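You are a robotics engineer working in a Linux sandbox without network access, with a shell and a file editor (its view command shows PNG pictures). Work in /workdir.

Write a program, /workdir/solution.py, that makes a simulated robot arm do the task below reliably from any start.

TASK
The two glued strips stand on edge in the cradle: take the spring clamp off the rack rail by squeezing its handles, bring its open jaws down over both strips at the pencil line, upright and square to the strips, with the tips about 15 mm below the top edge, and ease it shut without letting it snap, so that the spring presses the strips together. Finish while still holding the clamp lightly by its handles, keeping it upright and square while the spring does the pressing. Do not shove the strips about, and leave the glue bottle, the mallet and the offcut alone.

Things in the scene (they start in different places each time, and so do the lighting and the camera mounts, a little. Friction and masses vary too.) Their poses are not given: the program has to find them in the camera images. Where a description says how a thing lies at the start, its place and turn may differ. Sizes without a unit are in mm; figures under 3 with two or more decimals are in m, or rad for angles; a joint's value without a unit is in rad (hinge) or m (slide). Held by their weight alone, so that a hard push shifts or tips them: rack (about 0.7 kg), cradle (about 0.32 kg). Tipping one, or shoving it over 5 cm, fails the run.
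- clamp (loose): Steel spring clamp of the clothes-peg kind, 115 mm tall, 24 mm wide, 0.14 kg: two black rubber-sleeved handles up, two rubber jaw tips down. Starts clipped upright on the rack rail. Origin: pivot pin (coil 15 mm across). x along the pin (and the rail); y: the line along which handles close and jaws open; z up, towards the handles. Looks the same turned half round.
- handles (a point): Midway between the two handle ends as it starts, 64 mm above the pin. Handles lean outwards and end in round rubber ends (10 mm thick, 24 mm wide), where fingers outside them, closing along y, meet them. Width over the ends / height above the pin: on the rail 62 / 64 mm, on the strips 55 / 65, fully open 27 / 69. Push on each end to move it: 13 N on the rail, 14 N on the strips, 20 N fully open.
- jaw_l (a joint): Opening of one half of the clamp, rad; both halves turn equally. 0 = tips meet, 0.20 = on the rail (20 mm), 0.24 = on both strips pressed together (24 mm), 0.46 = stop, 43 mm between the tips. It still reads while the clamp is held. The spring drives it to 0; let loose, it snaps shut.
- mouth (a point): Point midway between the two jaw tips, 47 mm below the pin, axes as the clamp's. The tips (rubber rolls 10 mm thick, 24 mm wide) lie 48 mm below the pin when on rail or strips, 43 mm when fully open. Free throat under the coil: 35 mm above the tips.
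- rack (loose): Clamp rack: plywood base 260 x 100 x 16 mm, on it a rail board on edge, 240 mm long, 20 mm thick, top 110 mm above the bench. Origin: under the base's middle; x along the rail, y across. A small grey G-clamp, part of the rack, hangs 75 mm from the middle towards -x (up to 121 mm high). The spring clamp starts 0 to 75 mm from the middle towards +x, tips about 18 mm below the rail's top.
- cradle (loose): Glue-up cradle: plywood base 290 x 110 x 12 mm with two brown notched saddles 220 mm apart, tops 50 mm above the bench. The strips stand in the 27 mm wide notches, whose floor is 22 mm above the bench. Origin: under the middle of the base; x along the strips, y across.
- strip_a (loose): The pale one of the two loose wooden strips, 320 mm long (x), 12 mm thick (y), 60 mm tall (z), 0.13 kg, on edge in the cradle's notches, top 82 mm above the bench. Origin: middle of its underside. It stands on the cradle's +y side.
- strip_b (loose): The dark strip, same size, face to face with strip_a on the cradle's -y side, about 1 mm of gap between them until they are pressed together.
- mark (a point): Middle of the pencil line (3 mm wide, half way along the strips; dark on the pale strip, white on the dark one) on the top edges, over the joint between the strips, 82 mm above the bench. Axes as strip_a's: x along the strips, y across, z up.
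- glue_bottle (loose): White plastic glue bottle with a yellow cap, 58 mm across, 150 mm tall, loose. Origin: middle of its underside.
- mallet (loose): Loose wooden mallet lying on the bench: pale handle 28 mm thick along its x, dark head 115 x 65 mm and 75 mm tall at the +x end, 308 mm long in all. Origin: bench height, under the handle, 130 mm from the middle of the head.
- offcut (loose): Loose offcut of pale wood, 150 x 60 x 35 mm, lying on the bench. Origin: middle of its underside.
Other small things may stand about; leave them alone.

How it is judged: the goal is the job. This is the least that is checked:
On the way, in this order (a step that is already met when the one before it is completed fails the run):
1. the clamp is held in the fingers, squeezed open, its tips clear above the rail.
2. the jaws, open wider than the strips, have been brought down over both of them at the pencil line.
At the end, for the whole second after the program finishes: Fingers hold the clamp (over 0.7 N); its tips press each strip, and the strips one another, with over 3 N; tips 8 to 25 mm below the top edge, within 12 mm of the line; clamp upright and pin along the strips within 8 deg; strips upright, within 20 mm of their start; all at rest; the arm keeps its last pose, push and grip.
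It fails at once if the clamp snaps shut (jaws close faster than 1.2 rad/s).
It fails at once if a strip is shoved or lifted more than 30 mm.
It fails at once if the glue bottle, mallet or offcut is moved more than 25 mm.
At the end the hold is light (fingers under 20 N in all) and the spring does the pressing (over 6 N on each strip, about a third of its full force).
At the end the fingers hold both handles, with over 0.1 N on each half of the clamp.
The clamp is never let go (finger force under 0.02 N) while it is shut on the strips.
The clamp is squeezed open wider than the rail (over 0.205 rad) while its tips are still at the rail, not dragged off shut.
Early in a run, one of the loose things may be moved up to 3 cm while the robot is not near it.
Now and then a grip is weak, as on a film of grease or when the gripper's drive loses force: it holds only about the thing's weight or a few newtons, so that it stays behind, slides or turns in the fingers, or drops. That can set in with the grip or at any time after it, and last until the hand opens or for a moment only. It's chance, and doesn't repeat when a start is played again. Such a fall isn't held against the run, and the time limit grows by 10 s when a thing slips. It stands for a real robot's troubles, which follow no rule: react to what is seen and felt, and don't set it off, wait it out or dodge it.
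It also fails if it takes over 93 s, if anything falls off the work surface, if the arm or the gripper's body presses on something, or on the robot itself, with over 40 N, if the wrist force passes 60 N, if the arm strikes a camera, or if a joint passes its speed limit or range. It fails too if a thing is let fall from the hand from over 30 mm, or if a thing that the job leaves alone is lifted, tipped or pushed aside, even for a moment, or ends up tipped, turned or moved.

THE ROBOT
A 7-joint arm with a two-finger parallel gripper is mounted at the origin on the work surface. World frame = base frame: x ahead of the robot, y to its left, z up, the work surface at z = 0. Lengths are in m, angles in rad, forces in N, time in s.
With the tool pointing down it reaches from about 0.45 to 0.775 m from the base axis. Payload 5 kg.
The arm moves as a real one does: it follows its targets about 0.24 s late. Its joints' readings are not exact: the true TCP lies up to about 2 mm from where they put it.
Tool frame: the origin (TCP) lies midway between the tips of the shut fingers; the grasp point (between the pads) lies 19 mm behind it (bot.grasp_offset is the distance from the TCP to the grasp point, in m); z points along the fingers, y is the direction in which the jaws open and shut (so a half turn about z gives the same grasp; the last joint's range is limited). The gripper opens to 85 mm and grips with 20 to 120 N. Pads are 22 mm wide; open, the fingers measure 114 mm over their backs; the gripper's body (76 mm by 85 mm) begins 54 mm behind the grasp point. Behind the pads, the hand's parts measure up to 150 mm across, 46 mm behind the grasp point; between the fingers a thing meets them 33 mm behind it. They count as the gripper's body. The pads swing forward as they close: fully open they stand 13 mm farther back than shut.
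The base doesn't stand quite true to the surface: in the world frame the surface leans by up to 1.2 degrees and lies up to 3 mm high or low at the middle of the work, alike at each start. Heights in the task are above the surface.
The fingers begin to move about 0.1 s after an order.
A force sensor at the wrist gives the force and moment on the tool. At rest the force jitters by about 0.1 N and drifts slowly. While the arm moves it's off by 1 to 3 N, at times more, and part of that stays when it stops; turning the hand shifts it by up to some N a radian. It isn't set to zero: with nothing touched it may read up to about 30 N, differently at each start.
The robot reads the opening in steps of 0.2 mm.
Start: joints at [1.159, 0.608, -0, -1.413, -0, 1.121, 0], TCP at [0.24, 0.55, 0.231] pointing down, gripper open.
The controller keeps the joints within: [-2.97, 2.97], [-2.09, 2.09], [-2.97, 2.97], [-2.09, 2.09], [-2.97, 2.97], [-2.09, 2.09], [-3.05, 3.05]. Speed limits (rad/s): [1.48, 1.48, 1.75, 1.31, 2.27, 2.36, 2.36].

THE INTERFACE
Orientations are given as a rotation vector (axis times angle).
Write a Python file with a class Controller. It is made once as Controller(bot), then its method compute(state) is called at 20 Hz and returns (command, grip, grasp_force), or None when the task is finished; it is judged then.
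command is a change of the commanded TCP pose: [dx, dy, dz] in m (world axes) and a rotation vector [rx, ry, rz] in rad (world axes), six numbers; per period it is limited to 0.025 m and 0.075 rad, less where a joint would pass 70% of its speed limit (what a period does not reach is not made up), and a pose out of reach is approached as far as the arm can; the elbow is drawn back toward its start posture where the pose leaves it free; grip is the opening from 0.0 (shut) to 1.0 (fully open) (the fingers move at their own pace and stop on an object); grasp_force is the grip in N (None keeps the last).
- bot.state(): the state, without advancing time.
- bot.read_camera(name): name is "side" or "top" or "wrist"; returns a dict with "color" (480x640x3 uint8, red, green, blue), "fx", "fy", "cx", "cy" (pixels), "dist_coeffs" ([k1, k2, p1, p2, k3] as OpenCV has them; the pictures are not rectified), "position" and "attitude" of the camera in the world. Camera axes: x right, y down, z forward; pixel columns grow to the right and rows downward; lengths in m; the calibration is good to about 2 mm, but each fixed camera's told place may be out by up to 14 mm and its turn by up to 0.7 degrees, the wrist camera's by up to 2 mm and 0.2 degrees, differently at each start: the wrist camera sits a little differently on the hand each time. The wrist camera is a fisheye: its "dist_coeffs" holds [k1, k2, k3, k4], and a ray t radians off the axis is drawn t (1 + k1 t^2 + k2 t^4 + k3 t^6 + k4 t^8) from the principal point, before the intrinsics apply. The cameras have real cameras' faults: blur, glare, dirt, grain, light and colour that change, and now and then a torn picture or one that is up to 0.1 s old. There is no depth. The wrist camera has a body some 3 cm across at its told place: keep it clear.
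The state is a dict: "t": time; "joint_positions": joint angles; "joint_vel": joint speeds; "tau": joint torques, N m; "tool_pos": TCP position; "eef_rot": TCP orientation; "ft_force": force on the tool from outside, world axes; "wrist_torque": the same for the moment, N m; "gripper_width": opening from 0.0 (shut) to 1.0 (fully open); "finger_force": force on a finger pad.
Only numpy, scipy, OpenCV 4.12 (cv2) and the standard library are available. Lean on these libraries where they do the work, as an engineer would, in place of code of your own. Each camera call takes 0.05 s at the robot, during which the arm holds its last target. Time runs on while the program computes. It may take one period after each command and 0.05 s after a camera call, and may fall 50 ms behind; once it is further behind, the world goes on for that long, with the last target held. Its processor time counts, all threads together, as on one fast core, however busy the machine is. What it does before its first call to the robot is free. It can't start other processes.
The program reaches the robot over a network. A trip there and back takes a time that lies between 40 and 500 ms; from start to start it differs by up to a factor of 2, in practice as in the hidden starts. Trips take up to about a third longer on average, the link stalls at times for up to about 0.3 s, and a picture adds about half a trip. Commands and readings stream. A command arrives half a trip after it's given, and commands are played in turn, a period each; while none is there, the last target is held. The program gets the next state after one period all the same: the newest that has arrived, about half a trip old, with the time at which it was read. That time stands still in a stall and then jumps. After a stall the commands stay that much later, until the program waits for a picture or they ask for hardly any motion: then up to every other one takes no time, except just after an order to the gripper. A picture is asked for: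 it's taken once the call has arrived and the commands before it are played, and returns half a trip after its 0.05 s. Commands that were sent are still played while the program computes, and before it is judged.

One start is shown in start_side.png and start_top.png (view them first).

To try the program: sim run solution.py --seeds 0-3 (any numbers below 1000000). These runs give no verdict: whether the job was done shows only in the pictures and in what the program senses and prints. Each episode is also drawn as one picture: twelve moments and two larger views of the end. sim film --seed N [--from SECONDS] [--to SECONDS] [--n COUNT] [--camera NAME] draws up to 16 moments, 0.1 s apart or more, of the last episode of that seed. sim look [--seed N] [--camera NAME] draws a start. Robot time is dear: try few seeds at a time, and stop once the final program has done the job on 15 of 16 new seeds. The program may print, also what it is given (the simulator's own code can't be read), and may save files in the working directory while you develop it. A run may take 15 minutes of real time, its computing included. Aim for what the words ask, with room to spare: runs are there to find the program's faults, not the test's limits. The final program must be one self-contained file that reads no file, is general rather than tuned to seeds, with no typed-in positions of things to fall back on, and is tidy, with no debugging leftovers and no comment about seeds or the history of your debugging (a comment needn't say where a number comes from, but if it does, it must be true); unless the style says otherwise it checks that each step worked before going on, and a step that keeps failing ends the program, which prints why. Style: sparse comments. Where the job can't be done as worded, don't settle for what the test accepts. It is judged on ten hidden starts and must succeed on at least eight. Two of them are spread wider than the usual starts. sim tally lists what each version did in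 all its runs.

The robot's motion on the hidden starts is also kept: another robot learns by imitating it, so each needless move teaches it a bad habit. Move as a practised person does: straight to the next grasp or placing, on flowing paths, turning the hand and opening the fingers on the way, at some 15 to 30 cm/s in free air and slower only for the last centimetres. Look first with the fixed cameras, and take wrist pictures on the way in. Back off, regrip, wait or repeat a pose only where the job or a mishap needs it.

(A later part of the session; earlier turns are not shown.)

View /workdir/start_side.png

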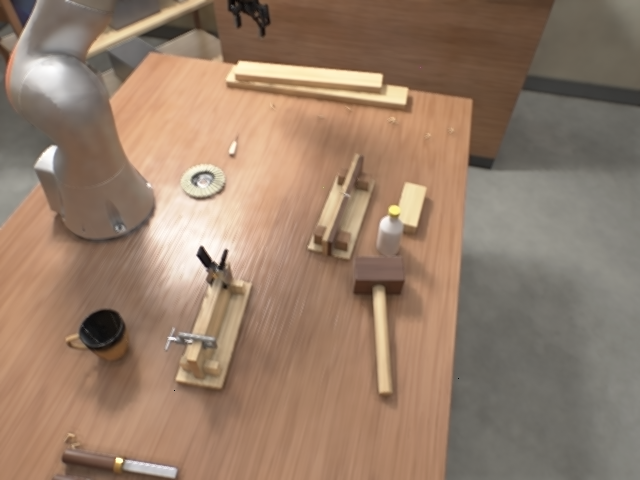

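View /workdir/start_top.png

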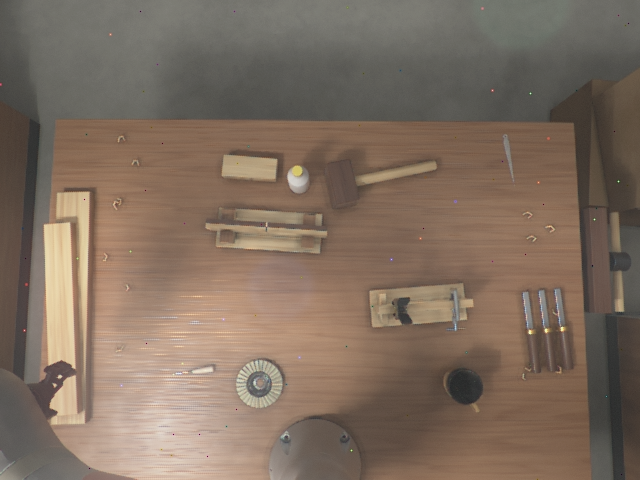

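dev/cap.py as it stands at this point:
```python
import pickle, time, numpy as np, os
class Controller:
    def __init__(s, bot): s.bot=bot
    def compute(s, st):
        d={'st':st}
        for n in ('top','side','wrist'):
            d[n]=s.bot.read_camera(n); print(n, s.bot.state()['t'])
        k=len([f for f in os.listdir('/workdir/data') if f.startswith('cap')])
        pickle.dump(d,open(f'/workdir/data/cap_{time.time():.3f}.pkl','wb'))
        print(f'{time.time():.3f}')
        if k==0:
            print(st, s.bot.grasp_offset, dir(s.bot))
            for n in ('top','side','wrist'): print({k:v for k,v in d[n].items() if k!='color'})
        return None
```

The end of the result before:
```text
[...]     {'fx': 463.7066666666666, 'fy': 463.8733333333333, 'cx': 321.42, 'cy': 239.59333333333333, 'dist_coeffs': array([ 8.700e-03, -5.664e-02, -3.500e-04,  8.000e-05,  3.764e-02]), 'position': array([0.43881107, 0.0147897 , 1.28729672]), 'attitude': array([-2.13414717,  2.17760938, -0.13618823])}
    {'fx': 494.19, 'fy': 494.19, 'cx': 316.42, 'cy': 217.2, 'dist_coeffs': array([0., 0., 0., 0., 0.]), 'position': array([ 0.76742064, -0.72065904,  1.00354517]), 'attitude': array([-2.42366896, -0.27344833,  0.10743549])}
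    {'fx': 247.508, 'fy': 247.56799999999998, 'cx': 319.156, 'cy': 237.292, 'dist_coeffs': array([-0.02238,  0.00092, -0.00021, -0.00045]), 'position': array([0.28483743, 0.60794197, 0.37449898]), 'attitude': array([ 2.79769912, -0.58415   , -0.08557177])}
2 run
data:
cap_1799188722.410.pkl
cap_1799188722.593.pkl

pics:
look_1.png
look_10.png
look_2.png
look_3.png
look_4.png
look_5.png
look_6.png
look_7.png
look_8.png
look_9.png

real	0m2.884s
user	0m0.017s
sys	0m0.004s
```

```bash
cd /workdir; mv data/cap_1799188722.410.pkl data/s1.pkl; mv data/cap_1799188722.593.pkl data/s0.pkl
sed -i 's/if k==0:/if False:/' dev/cap.py
for s in 2 3 4 5 6 7 8 9 10 11 12 13 14 15; do sim run dev/cap.py --seeds $s | grep -E "wrist [0-9]"; mv data/cap_*.pkl data/s$s.pkl; done
python3 -c "
import cv2,numpy as np,pickle
from scipy.spatial.transform import Rotation as R
D=[pickle.load(open(f'data/s{i}.pkl','rb')) for i in range(16)]
for d in D[:6]:
    Rt=R.from_rotvec(d['st']['eef_rot']); w=d['wrist']
    print(Rt.inv().apply(w['position']-d['st']['tool_pos']).round(4),(Rt.inv()*R.from_rotvec(w['attitude'])).as_matrix().round(3).tolist(), d['top']['position'].round(3), d['side']['position'].round(3))
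print(Rt.as_matrix())
I=[d['top']['color'][130:370,110:530] for d in D]
cv2.imwrite('m.png',np.vstack([np.hstack(I[i:i+4]) for i in range(0,16,4)])[...,::-1])
I=[d['side']['color'][60:480,100:520] for d in D]
cv2.imwrite('m2.png',np.vstack([np.hstack(I[i:i+4]) for i in range(0,16,4)])[...,::-1])
"
```

View /workdir/m.png

View /workdir/m2.png

```text
    wrist 0.8833
    wrist 1.25
    wrist 0.95
    wrist 1.1917
    wrist 1.0417
    wrist 1.0917
    wrist 0.9417
    wrist 1.2083
    wrist 1.0417
    wrist 1.05
    wrist 1.2333
    wrist 0.825
    wrist 0.8333
    wrist 1.4
[ 0.0711  0.0177 -0.1432] [[0.0, -0.959, -0.285], [1.0, 0.0, -0.0], [0.0, -0.285, 0.959]] [4.670e-01 1.000e-03 1.273e+00] [ 0.768 -0.735  0.987]
[ 0.0711  0.0177 -0.1432] [[0.0, -0.959, -0.285], [1.0, 0.0, -0.0], [0.0, -0.285, 0.959]] [0.439 0.015 1.287] [ 0.767 -0.721  1.004]
[ 0.0711  0.0177 -0.1432] [[0.0, -0.959, -0.285], [1.0, 0.0, -0.0], [0.001, -0.285, 0.959]] [0.457 0.028 1.303] [ 0.766 -0.713  1.027]
[ 0.0711  0.0177 -0.1432] [[0.0, -0.959, -0.285], [1.0, 0.0, -0.0], [0.0, -0.285, 0.959]] [0.47  0.012 1.301] [ 0.748 -0.703  0.991]
[ 0.0711  0.0177 -0.1432] [[0.0, -0.959, -0.285], [1.0, 0.0, -0.0], [0.0, -0.285, 0.959]] [4.430e-01 1.000e-03 1.285e+00] [ 0.782 -0.752  1.019]
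[ 0.0711  0.0177 -0.1432] [[0.0, -0.959, -0.285], [1.0, 0.0, -0.0], [0.0, -0.285, 0.959]] [0.455 0.023 1.276] [ 0.745 -0.724  1.012]
[[ 4.00249991e-01  9.16405994e-01 -4.58259662e-06]
 [ 9.16405994e-01 -4.00249991e-01 -4.90313406e-06]
 [-6.32744569e-06 -2.23703965e-06 -1.00000000e+00]]
```

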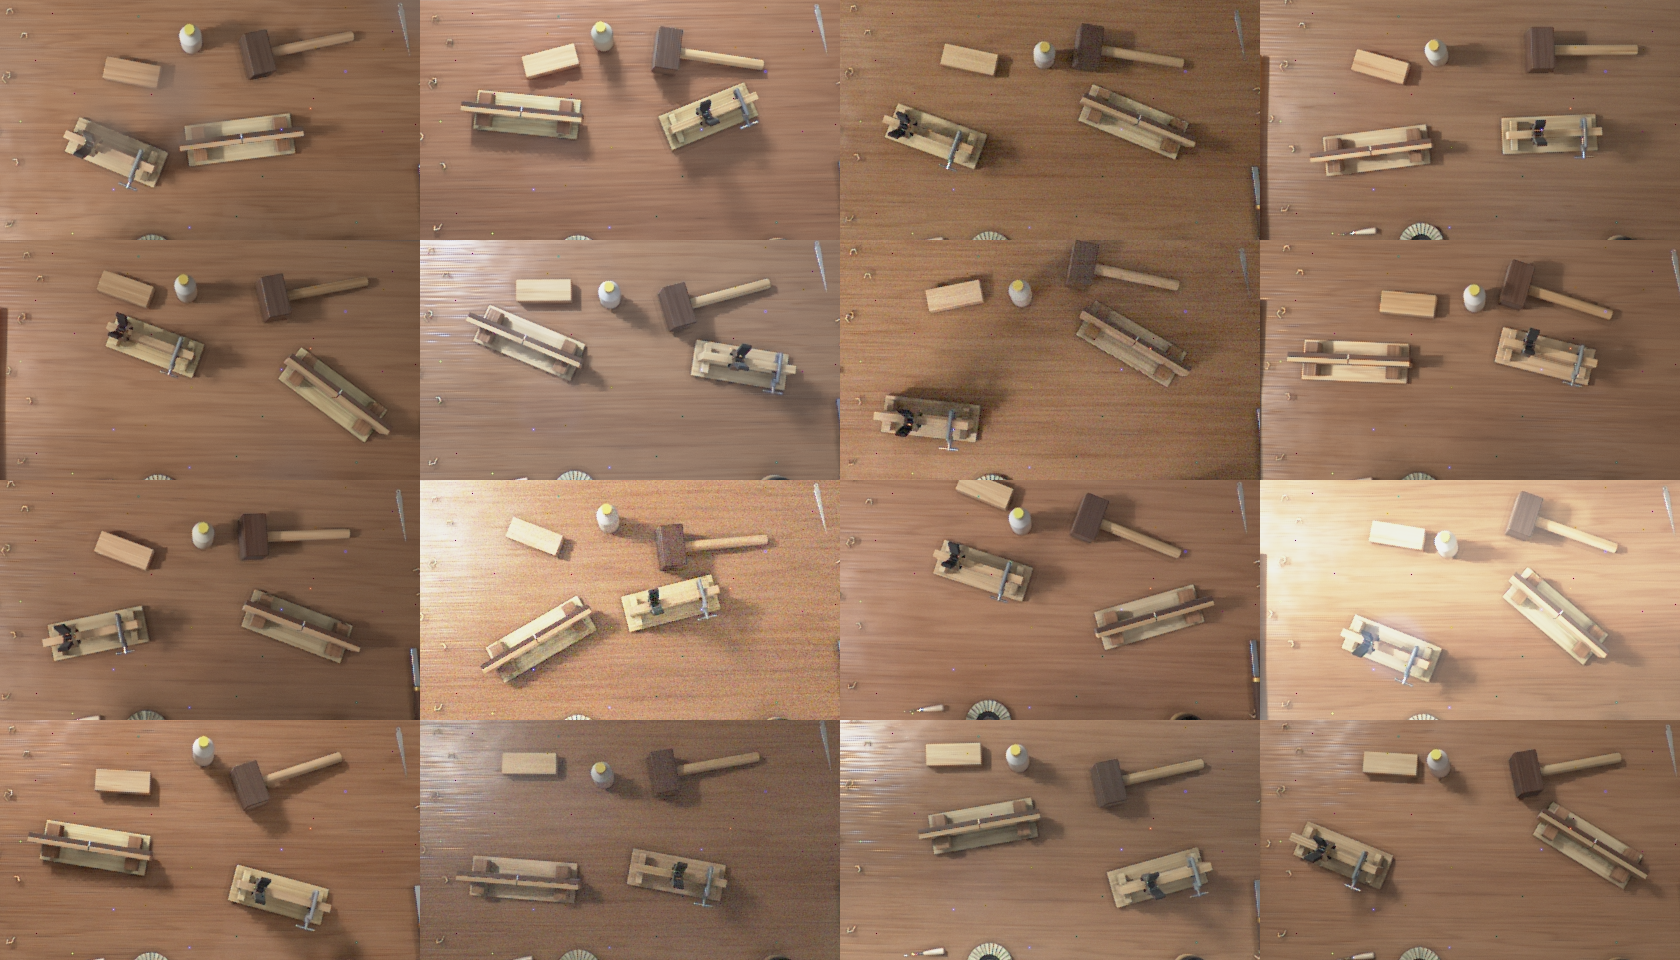

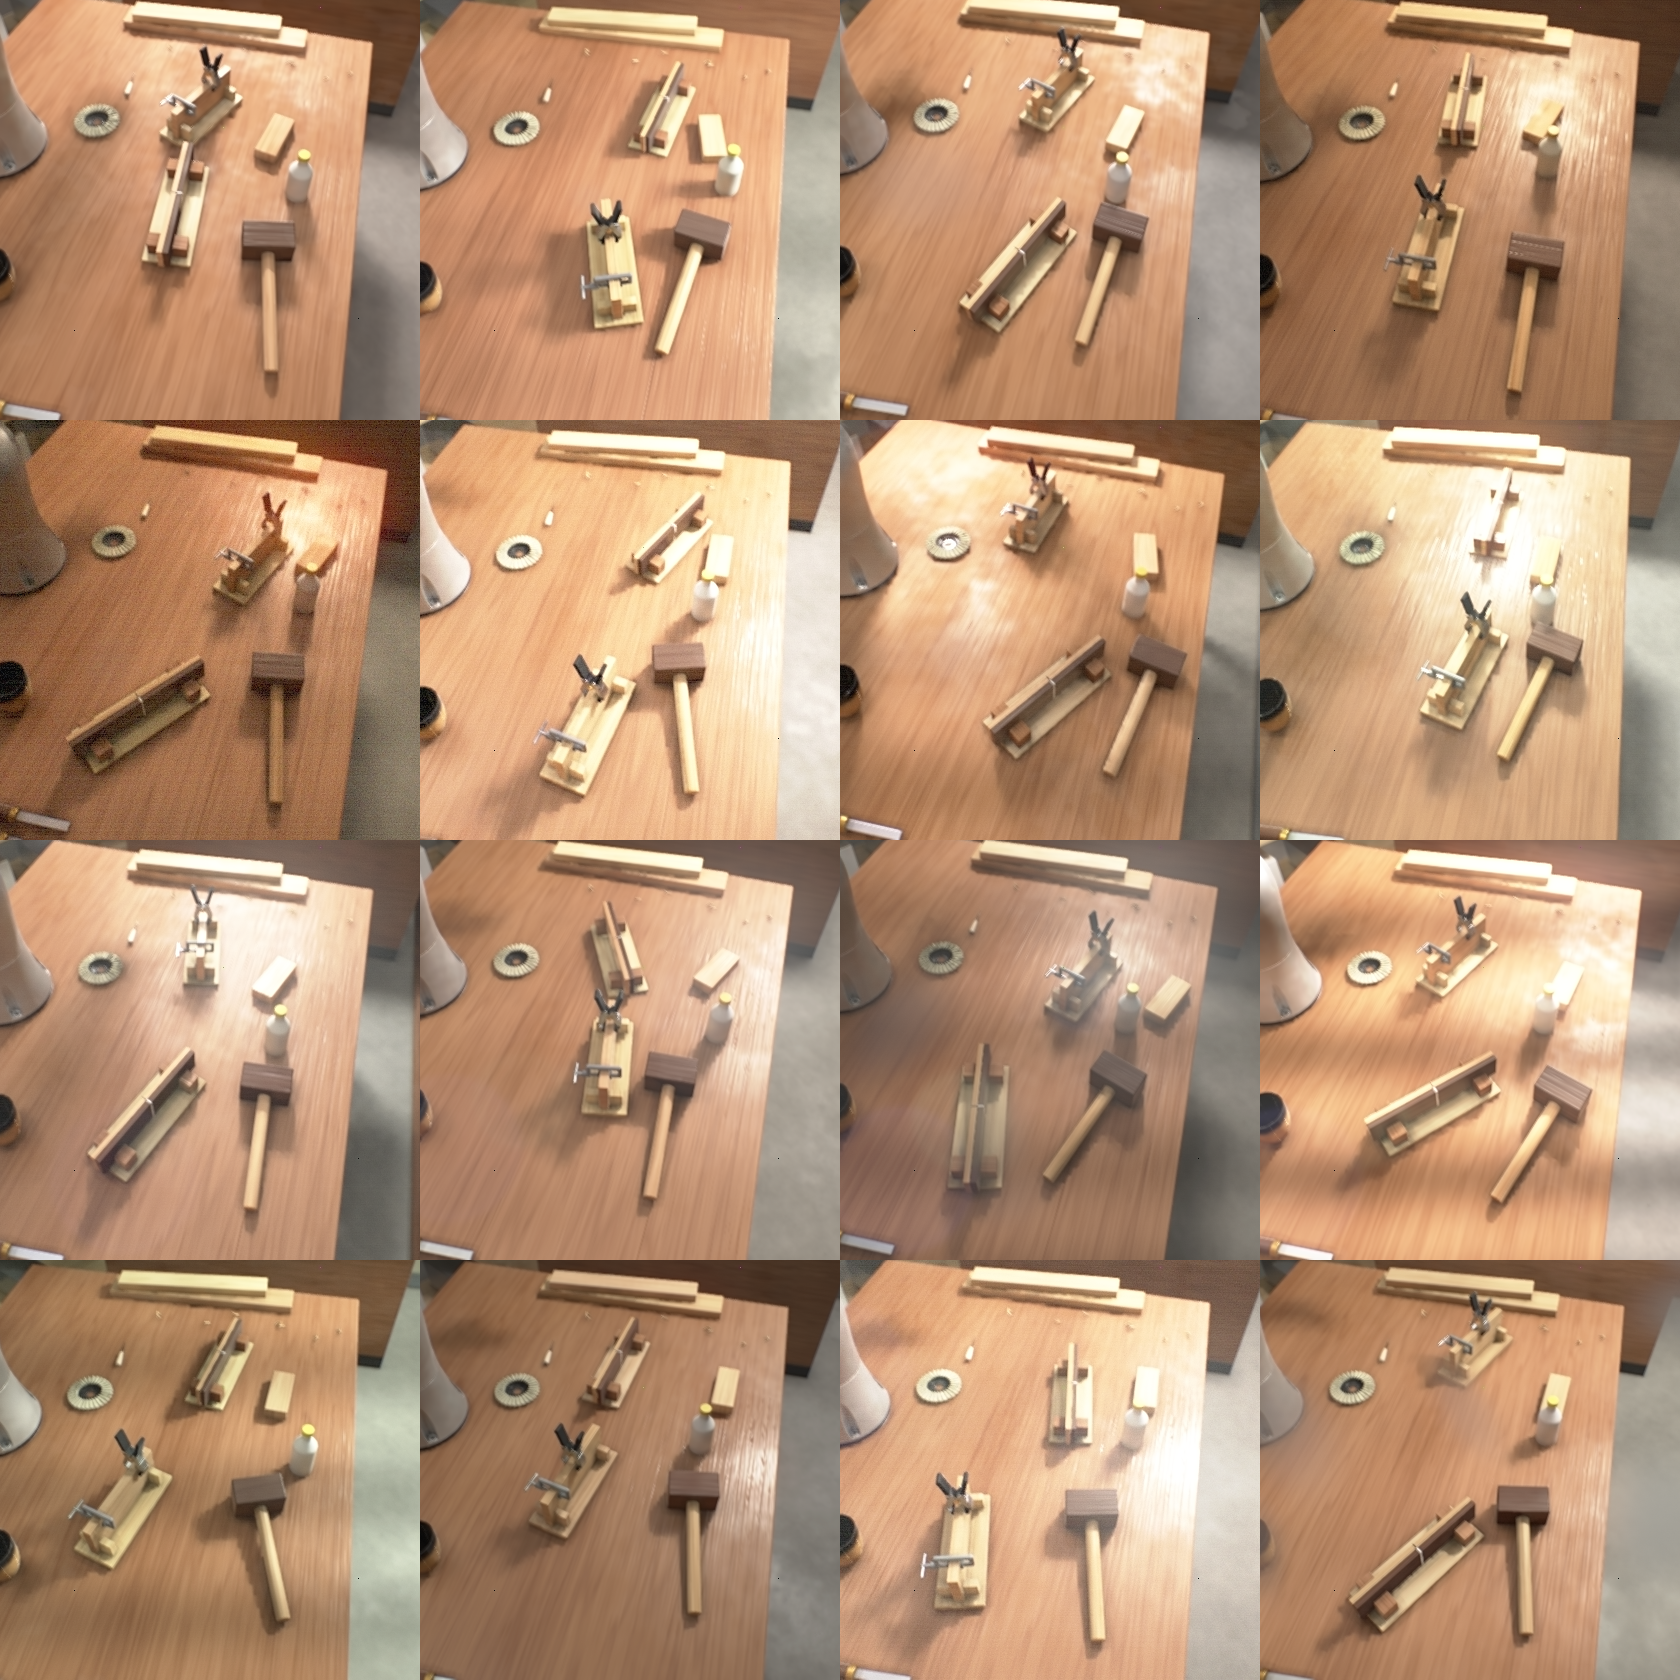

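```bash
cd /workdir; python3 -c "
import cv2,numpy as np,pickle
D=[pickle.load(open(f'data/s{i}.pkl','rb')) for i in range(16)]
def f(c):
    c=cv2.GaussianBlur(c.astype(np.float32),(0,0),0.8); r,g,b=cv2.split(c)
    y=(2*g-r-b)/(r+g+b+30)
    return np.clip(128+y*1200,0,255).astype(np.uint8)
I=[f(d['top']['color'][130:370,110:530]) for d in D]
cv2.imwrite('m.png',np.vstack([np.hstack(I[i:i+4]) for i in range(0,16,4)]))
z=lambda a:cv2.resize(a,None,fx=6,fy=6,interpolation=cv2.INTER_CUBIC)
cv2.imwrite('m2.png',np.hstack([z(D[1]['side']['color'][245:395,245:340]),z(D[3]['top']['color'][220:310,325:475].transpose(1,0,2)),z(D[5]['side']['color'][290:440,205:320])])[...,::-1])
"
```

View /workdir/m.png

View /workdir/m2.png

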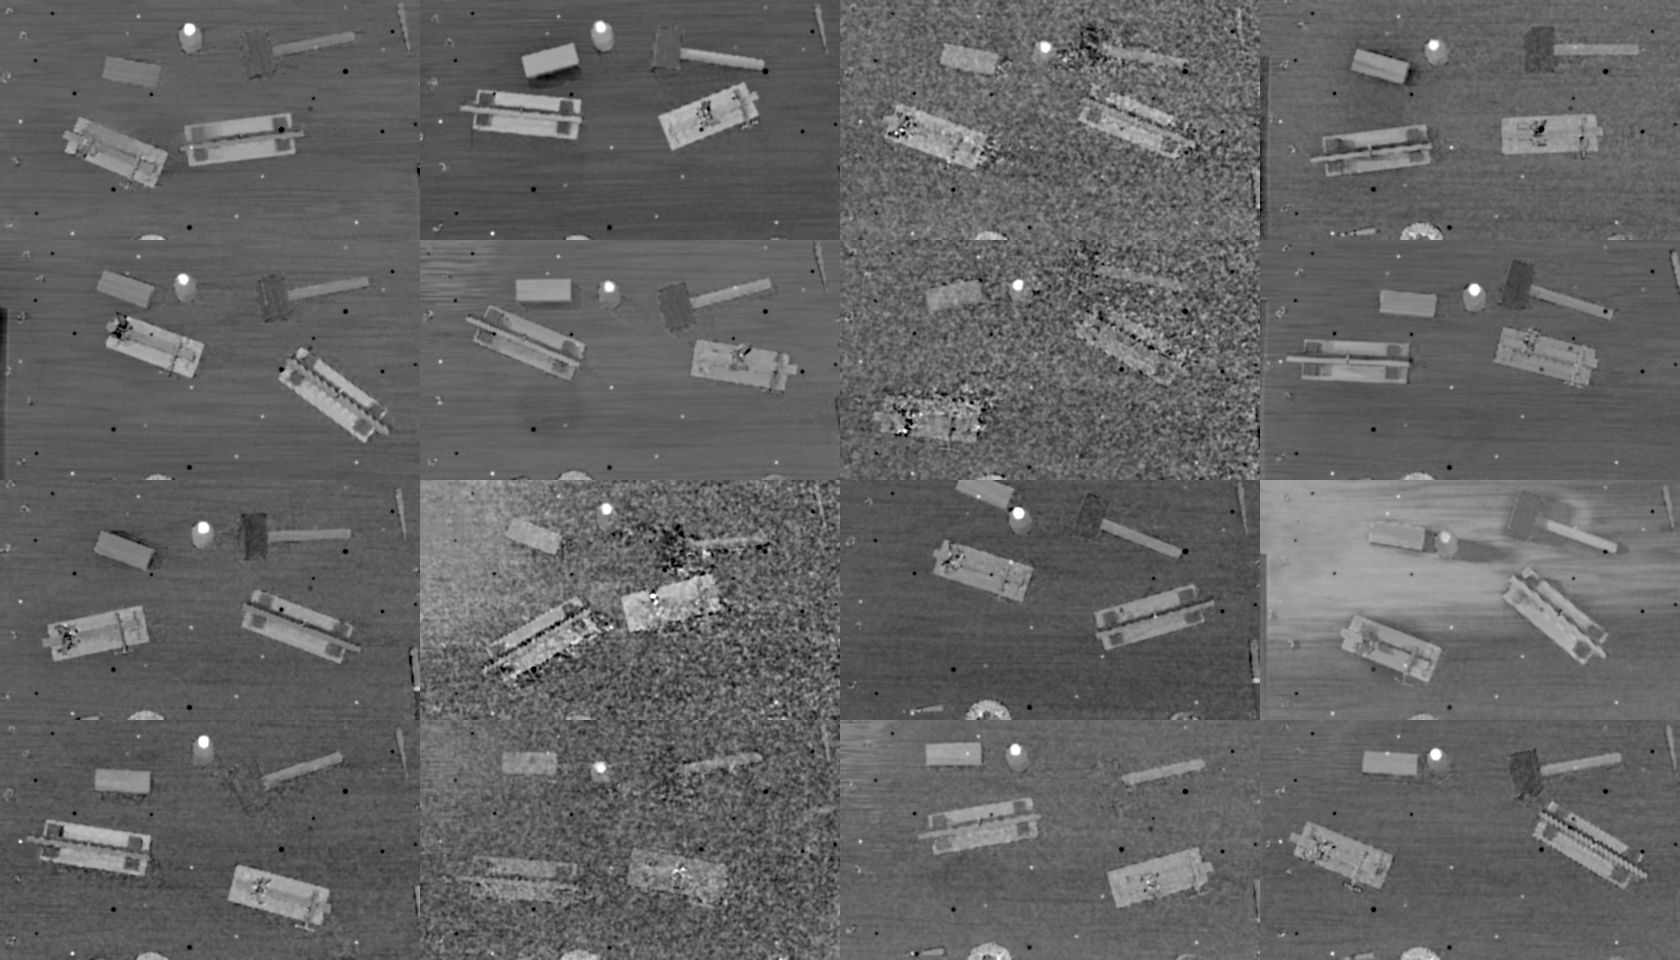

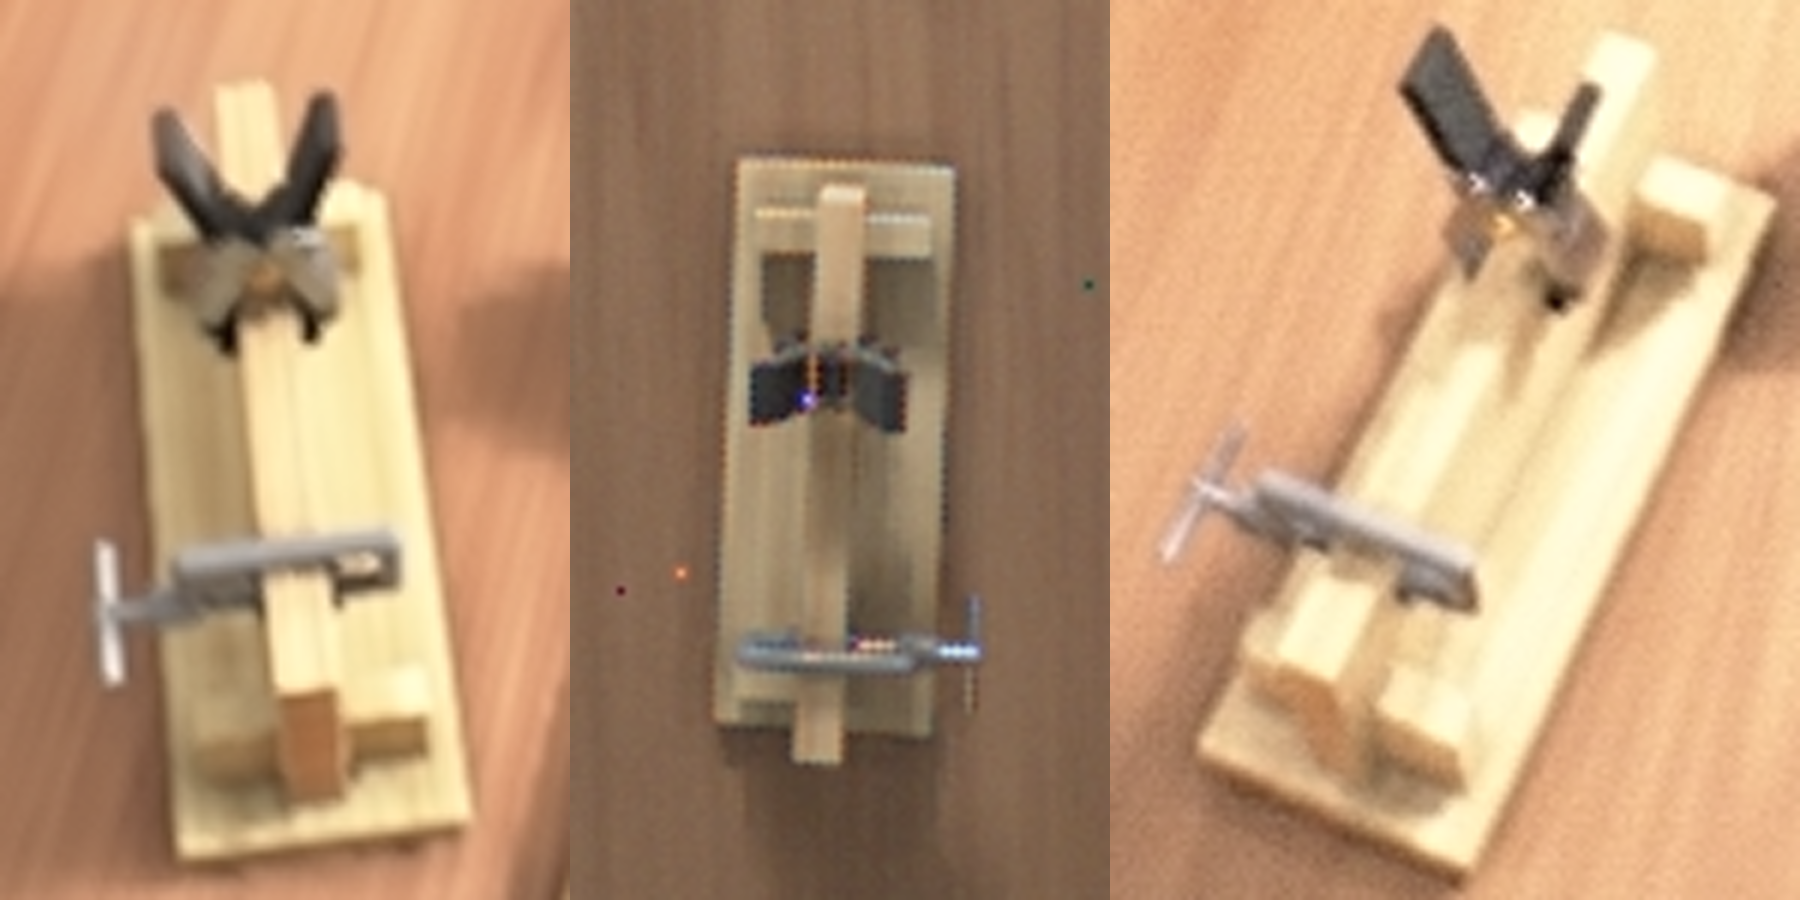

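```bash
cd /workdir; cat > dev/vis.py <<'E'
import itertools

import cv2
import numpy as np
from scipy.optimize import least_squares
from scipy.spatial.transform import Rotation as Rot

cv2.setNumThreads(1)

# Rough look of each material: yellowness, brightness, warmth.
BENCH, PLY, PALE = (0.0, 0.55, 1.0), (1.0, 0.75, 0.9), (0.7, 0.85, 0.9)
DARK, BROWN = (0.1, 0.25, 0.7), (0.0, 0.45, 1.1)
RUBBER, STEEL = (0.5, -0.3, 0.0), (0.5, 0.45, 0.0)

CORNERS = np.array(list(itertools.product((-1.0, 1.0), repeat=3)))


class Box:
    def __init__(self, centre_mm, size_mm, look, roll=0.0):
        self.centre = np.array(centre_mm) / 1000
        self.half = np.array(size_mm) / 2000
        self.axes = Rot.from_rotvec([roll, 0, 0]).as_matrix()
        self.look = look
        self.corners = self.centre + (CORNERS * self.half) @ self.axes.T


def clamp_boxes(slide):
    x = slide * 1000
    return ([Box((x, 15 * s, 92), (24, 10, 10), RUBBER) for s in (-1, 1)]
            + [Box((x, 0, 128), (22, 44, 30), STEEL)]
            + [Box((x, 18 * s, 184), (24, 9, 54), RUBBER, -0.386 * s) for s in (-1, 1)])


RACK = ([Box((0, 0, 8), (260, 100, 16), PLY)]
        + [Box((100 * s, 0, 31), (20, 76, 30), PLY) for s in (-1, 1)]
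        + [Box((0, 0, 63), (240, 20, 94), PALE), Box((-75, 0, 116), (10, 70, 10), STEEL)])
CRADLE = ([Box((0, 0, 6), (290, 110, 12), PLY)]
          + [Box((110 * s, 27 * t, 31), (30, 27, 38), BROWN) for s in (-1, 1) for t in (-1, 1)]
          + [Box((0, 6.5, 52), (320, 12, 60), PALE), Box((0, -6.5, 52), (320, 12, 60), DARK)])


def yaw_matrix(yaw):
    c, s = np.cos(yaw), np.sin(yaw)
    return np.array([[c, -s, 0], [s, c, 0], [0, 0, 1]])


def place(pose, points):
    """Object-frame points in the world, for a pose (x, y, z, yaw)."""
    return np.asarray(points) @ yaw_matrix(pose[3]).T + pose[:3]


class View:
    def __init__(self, shot, fisheye):
        self.pos = np.array(shot["position"], float)
        self.rot = Rot.from_rotvec(shot["attitude"]).as_matrix()
        self.K = np.array([[shot["fx"], 0, shot["cx"]], [0, shot["fy"], shot["cy"]], [0, 0, 1]])
        self.dist = np.array(shot["dist_coeffs"], float)
        self.fisheye = fisheye
        self.rgb = shot["color"].astype(np.float32)


class Plan:
    """A picture redrawn as seen straight down on the bench; columns run along x, rows along y."""

    def __init__(self, view, centre, reach, step):
        self.eye, self.step = view.pos, step
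        self.origin = np.asarray(centre[:2]) - reach
        n = int(2 * reach / step) + 1
        to_ray = np.array([[step, 0, self.origin[0] - self.eye[0]],
                           [0, step, self.origin[1] - self.eye[1]],
                           [0, 0, -self.eye[2]]])
        lens = cv2.fisheye if view.fisheye else cv2
        u, v = lens.initUndistortRectifyMap(view.K, view.dist, view.rot, np.linalg.inv(to_ray), (n, n), cv2.CV_32FC1)
        rgb = cv2.GaussianBlur(view.rgb, (0, 0), 0.5 * step * view.K[0, 0] / self.eye[2])
        self.rgb = cv2.remap(rgb, u, v, cv2.INTER_LINEAR, borderMode=cv2.BORDER_REPLICATE)
        r, g, b = cv2.split(self.rgb)
        total = r + g + b + 60
        self.layers = [cv2.GaussianBlur(np.clip((2 * g - r - b) / total, -0.15, 0.15), (0, 0), 0.8),
                       np.log(total), (r - b) / total]

    def pixels(self, points):
        ground = self.eye[:2] + (points[..., :2] - self.eye[:2]) * self.eye[2] / (self.eye[2] - points[..., 2:])
        return (ground - self.origin) / self.step

    def match(self, boxes, pose, reach):
        """Draws the model and slides it up to `reach`; returns the best correlation and its pose."""
        corners = place(pose, np.array([b.corners for b in boxes]))
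        px = self.pixels(corners)
        rim, play = int(0.016 / self.step), int(np.ceil(reach / self.step))
        low = np.floor(px.min((0, 1))).astype(int) - rim
        w, h = np.ceil(px.max((0, 1))).astype(int) + rim - low
        drawn = np.full((h, w, 4), BENCH + (0,), np.float32)
        order = np.lexsort((-np.linalg.norm(corners.mean(1) - self.eye, axis=1), corners[..., 2].max(1).round(4)))
        for i in order:
            hull = cv2.convexHull(np.round((px[i] - low) * 16).astype(np.int32))
            cv2.fillConvexPoly(drawn, hull, boxes[i].look + (1,), shift=4)
        mask = cv2.dilate(drawn[..., 3], cv2.getStructuringElement(cv2.MORPH_ELLIPSE, (2 * rim + 1,) * 2))
        drawn = cv2.split(cv2.GaussianBlur(drawn, (0, 0), 0.8))
        middle = tuple(map(float, low + [(w - 1) / 2, (h - 1) / 2]))
        score = 0
        for layer, model, weight in zip(self.layers, drawn, (0.45, 0.35, 0.2)):
            window = cv2.getRectSubPix(layer, (int(w + 2 * play), int(h + 2 * play)), middle)
            fit = cv2.matchTemplate(window, model, cv2.TM_CCOEFF_NORMED, mask=mask)
            score = score + weight * np.nan_to_num(fit, posinf=0, neginf=0).clip(-1, 1)
        _, best, _, at = cv2.minMaxLoc(score)
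        shift = (np.array(at) - play) * self.step * (1 - 0.05 / self.eye[2])
        return best, pose + [*shift, 0, 0]


def best_of(results):
    return max(results, key=lambda r: r[0])


def turned(pose, angle):
    return pose + [0, 0, 0, angle]


def plywood_patches(view, count=4):
    """Poses of the base-sized rectangles within reach that are yellowest against their surroundings."""
    plan = Plan(view, (0.45, 0), 0.75, 0.008)
    yellow = plan.layers[0]
    gx, gy = np.meshgrid(*[np.arange(-24, 25) * plan.step] * 2)
    yaws = np.radians(np.arange(0, 180, 6))
    maps = []
    for yaw in yaws:
        out = np.maximum(abs(gx * np.cos(yaw) + gy * np.sin(yaw)) - 0.138, abs(gy * np.cos(yaw) - gx * np.sin(yaw)) - 0.052)
        inner, outer = (out < 0) & (out > -0.035), (out > 0.004) & (out < 0.03)
        maps.append(cv2.filter2D(yellow, -1, (inner / inner.sum() - outer / outer.sum()).astype(np.float32)))
    score, which = np.max(maps, 0), np.argmax(maps, 0)
    x, y = np.meshgrid(*[o + np.arange(len(yellow)) * plan.step for o in plan.origin])
    score[(np.hypot(x, y) < 0.32) | (np.hypot(x, y) > 0.88) | (x < 0.1)] = -1
    found = []
    for _ in range(count):
        at = np.unravel_index(score.argmax(), score.shape)
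        found.append(np.array([x[at], y[at], 0, yaws[which[at]]]))
        score[np.hypot(x - x[at], y - y[at]) < 0.12] = -1
    return found


def search(plan, boxes, pose, reach, turns):
    return best_of(plan.match(boxes, turned(pose, np.radians(t)), reach) for t in turns)


def rack_with_clamp(slide):
    return RACK + clamp_boxes(slide)


def survey(views):
    racks, cradles = [], []
    for patch in plywood_patches(views[0]):
        plans = [Plan(v, patch, 0.42, 0.005) for v in views]
        def joint(boxes, pose):
            fits = [p.match(boxes, pose, r) for p, r in zip(plans, (0.03, 0.045))]
            return np.mean([f[0] for f in fits]), fits[0][1]
        ways = (patch, turned(patch, np.pi))
        racks.append(best_of((*joint(rack_with_clamp(s), w), s) for w in ways for s in (0.01, 0.038, 0.065)))
        cradles.append(best_of(joint(CRADLE, w) for w in ways))
    print(np.round([r[0] for r in racks],2), np.round([r[0] for r in cradles],2))
    _, rack, slide, cradle = best_of((racks[i][0] + cradles[j][0], *racks[i][1:], cradles[j][1])
                                     for i, j in itertools.permutations(range(len(racks)), 2))
    def refine(boxes, pose):
        plans = [Plan(v, pose, 0.42, 0.003) for v in views]
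        fits = [search(p, boxes, pose, r, (-5, -2.5, 0, 2.5, 5)) for p, r in zip(plans, (0.015, 0.04))]
        return plans, fits
    plans, fits = refine(rack_with_clamp(slide), rack)
    _, slide = best_of((sum(p.match(rack_with_clamp(s), f[1], 0)[0] for p, f in zip(plans, fits)), s)
                       for s in slide + np.arange(-0.02, 0.021, 0.005))
    return fits, slide, refine(CRADLE, cradle)[1]
E
cat > dev/t1.py <<'E'
import sys,pickle,time; sys.path.insert(0,'dev')
from vis import *
np.set_printoptions(suppress=True,precision=3,linewidth=200)
def draw(v,im,boxes,pose,z=1):
    for b in boxes:
        P=(place(pose,b.corners)-v.pos)@v.rot
        uv=cv2.projectPoints(P,np.zeros(3),np.zeros(3),v.K,v.dist)[0][:,0]
        cv2.polylines(im,[np.round(uv[[1,3,7,5]]*16).astype(np.int32)],True,(0,255,255),1,cv2.LINE_AA,4)
I=[]
for i in range(16):
    d=pickle.load(open(f'data/s{i}.pkl','rb')); V=[View(d[n],False) for n in('top','side')]
    t=time.process_time(); r,s,c=survey(V); t=time.process_time()-t
    print('   ',i,round(t,2),np.array([r[0][0],r[1][0],c[0][0],c[1][0]]),r[0][1],r[1][1]-r[0][1],round(s,3),c[0][1],c[1][1]-c[0][1])
    im=d['top']['color'].copy(); draw(V[0],im,rack_with_clamp(s),r[0][1]); draw(V[0],im,CRADLE,c[0][1]); I.append(im[130:370,110:530])
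cv2.imwrite('m.png',np.vstack([np.hstack(I[i:i+4]) for i in range(0,16,4)])[...,::-1])
E
python3 dev/t1.py
```

View /workdir/m.png

```text
[0.46 0.35 0.36 0.15] [0.33 0.71 0.46 0.16]
    0 0.92 [0.656 0.275 0.752 0.682] [0.503 0.251 0.    1.152] [-0.017 -0.     0.     0.044] 0.038 [ 0.535 -0.086  0.     1.676] [-0.014  0.     0.     0.   ]
[0.63 0.3  0.27 0.37] [0.33 0.64 0.31 0.4 ]
    1 0.87 [0.719 0.601 0.682 0.638] [ 0.58  -0.201  0.     1.929] [ 0.017 -0.031  0.     0.   ] 0.033 [0.593 0.304 0.    1.466] [ 0.017 -0.029  0.     0.   ]
[0.61 0.27 0.27 0.31] [0.38 0.67 0.25 0.41]
    2 0.88 [0.634 0.523 0.738 0.705] [0.543 0.312 0.    1.257] [ 0.003  0.006  0.    -0.044] 0.043 [ 0.59  -0.24   0.     1.213] [0.006 0.006 0.    0.   ]
[0.39 0.38 0.63 0.24] [0.41 0.42 0.34 0.19]
    3 0.79 [0.61  0.644 0.405 0.429] [ 0.527 -0.198  0.     1.632] [0.009 0.003 0.    0.   ] 0.043 [0.516 0.687 0.    3.098] [-0.026 -0.026  0.     0.131]
[0.37 0.27 0.3  0.35] [0.29 0.19 0.7  0.42]
    4 0.93 [0.68  0.063 0.764 0.613] [0.623 0.176 0.    1.257] [-0.023 -0.04   0.     0.   ] 0.065 [ 0.49  -0.315  0.     0.942] [ 0.006 -0.014  0.     0.   ]
[0.61 0.23 0.44 0.43] [0.29 0.49 0.4  0.37]
    5 0.85 [0.678 0.547 0.641 0.358] [ 0.553 -0.304  0.     1.405] [-0.003 -0.003  0.     0.   ] 0.033 [0.625 0.272 0.    1.152] [-0.023 -0.026  0.     0.044]
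[0.37 0.23 0.11 0.19] [0.21 0.56 0.2  0.18]
    6 0.9 [0.534 0.154 0.68  0.722] [0.42  0.314 0.    1.466] [ 0.02   0.023  0.    -0.044] 0.015 [ 0.633 -0.233  0.     1.065] [0.009 0.014 0.    0.   ]
[0.55 0.21 0.41 0.31] [0.33 0.47 0.48 0.26]
    7 0.87 [0.717 0.359 0.428 0.537] [ 0.599 -0.185  0.     1.361] [-0.009  0.009  0.     0.   ] 0.06 [0.424 0.7   0.    3.159] [ 0.049 -0.009  0.     0.131]
[0.51 0.25 0.37 0.44] [0.31 0.72 0.43 0.42]
    8 0.92 [0.689 0.325 0.723 0.706] [0.478 0.283 0.    1.824] [-0.003 -0.006  0.     0.   ] 0.038 [ 0.51  -0.267  0.     1.257] [ 0.    -0.003  0.     0.   ]
[0.61 0.24 0.5  0.21] [0.29 0.51 0.24 0.14]
    9 0.85 [0.565 0.621 0.541 0.53 ] [ 0.585 -0.096  0.     1.78 ] [-0.02  -0.006  0.     0.044] 0.043 [0.498 0.255 0.    2.051] [-0.026 -0.003  0.     0.   ]
[0.54 0.36 0.2  0.28] [0.33 0.7  0.24 0.23]
    10 0.89 [0.679 0.365 0.761 0.64 ] [0.631 0.189 0.    1.3  ] [-0.009  0.023  0.    -0.044] 0.043 [ 0.513 -0.281  0.     1.885] [-0.006  0.011  0.     0.   ]
[0.32 0.48 0.29 0.29] [0.68 0.36 0.24 0.19]
    11 0.89 [0.657 0.382 0.713 0.673] [0.438 0.234 0.    1.213] [ 0.011  0.006  0.    -0.044] 0.038 [ 0.527 -0.217  0.     0.838] [0.014 0.    0.    0.044]
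[0.71 0.29 0.48 0.41] [0.37 0.59 0.25 0.4 ]
    12 0.84 [0.745 0.745 0.682 0.66 ] [ 0.431 -0.18   0.     1.3  ] [-0.009 -0.014  0.     0.044] 0.065 [0.559 0.317 0.    1.405] [-0.014 -0.009  0.     0.044]
[0.61 0.29 0.3  0.27] [0.33 0.24 0.62 0.25]
    13 0.8 [0.549 0.646 0.572 0.667] [ 0.492 -0.11   0.     1.405] [-0.029 -0.009  0.     0.   ] 0.01 [0.484 0.314 0.    1.466] [-0.026 -0.009  0.     0.   ]
[0.68 0.23 0.26 0.35] [0.38 0.51 0.22 0.37]
    14 0.85 [0.723 0.623 0.598 0.453] [ 0.457 -0.286  0.     1.885] [ 0.009 -0.026  0.     0.   ] 0.043 [0.591 0.19  0.    1.78 ] [ 0.    -0.023  0.     0.   ]
[0.66 0.28 0.25 0.16] [0.34 0.68 0.25 0.2 ]
    15 0.88 [0.704 0.632 0.652 0.711] [0.522 0.376 0.    1.213] [-0.    -0.006  0.     0.   ] 0.01 [ 0.561 -0.305  0.     1.047] [-0.003  0.     0.     0.   ]
```

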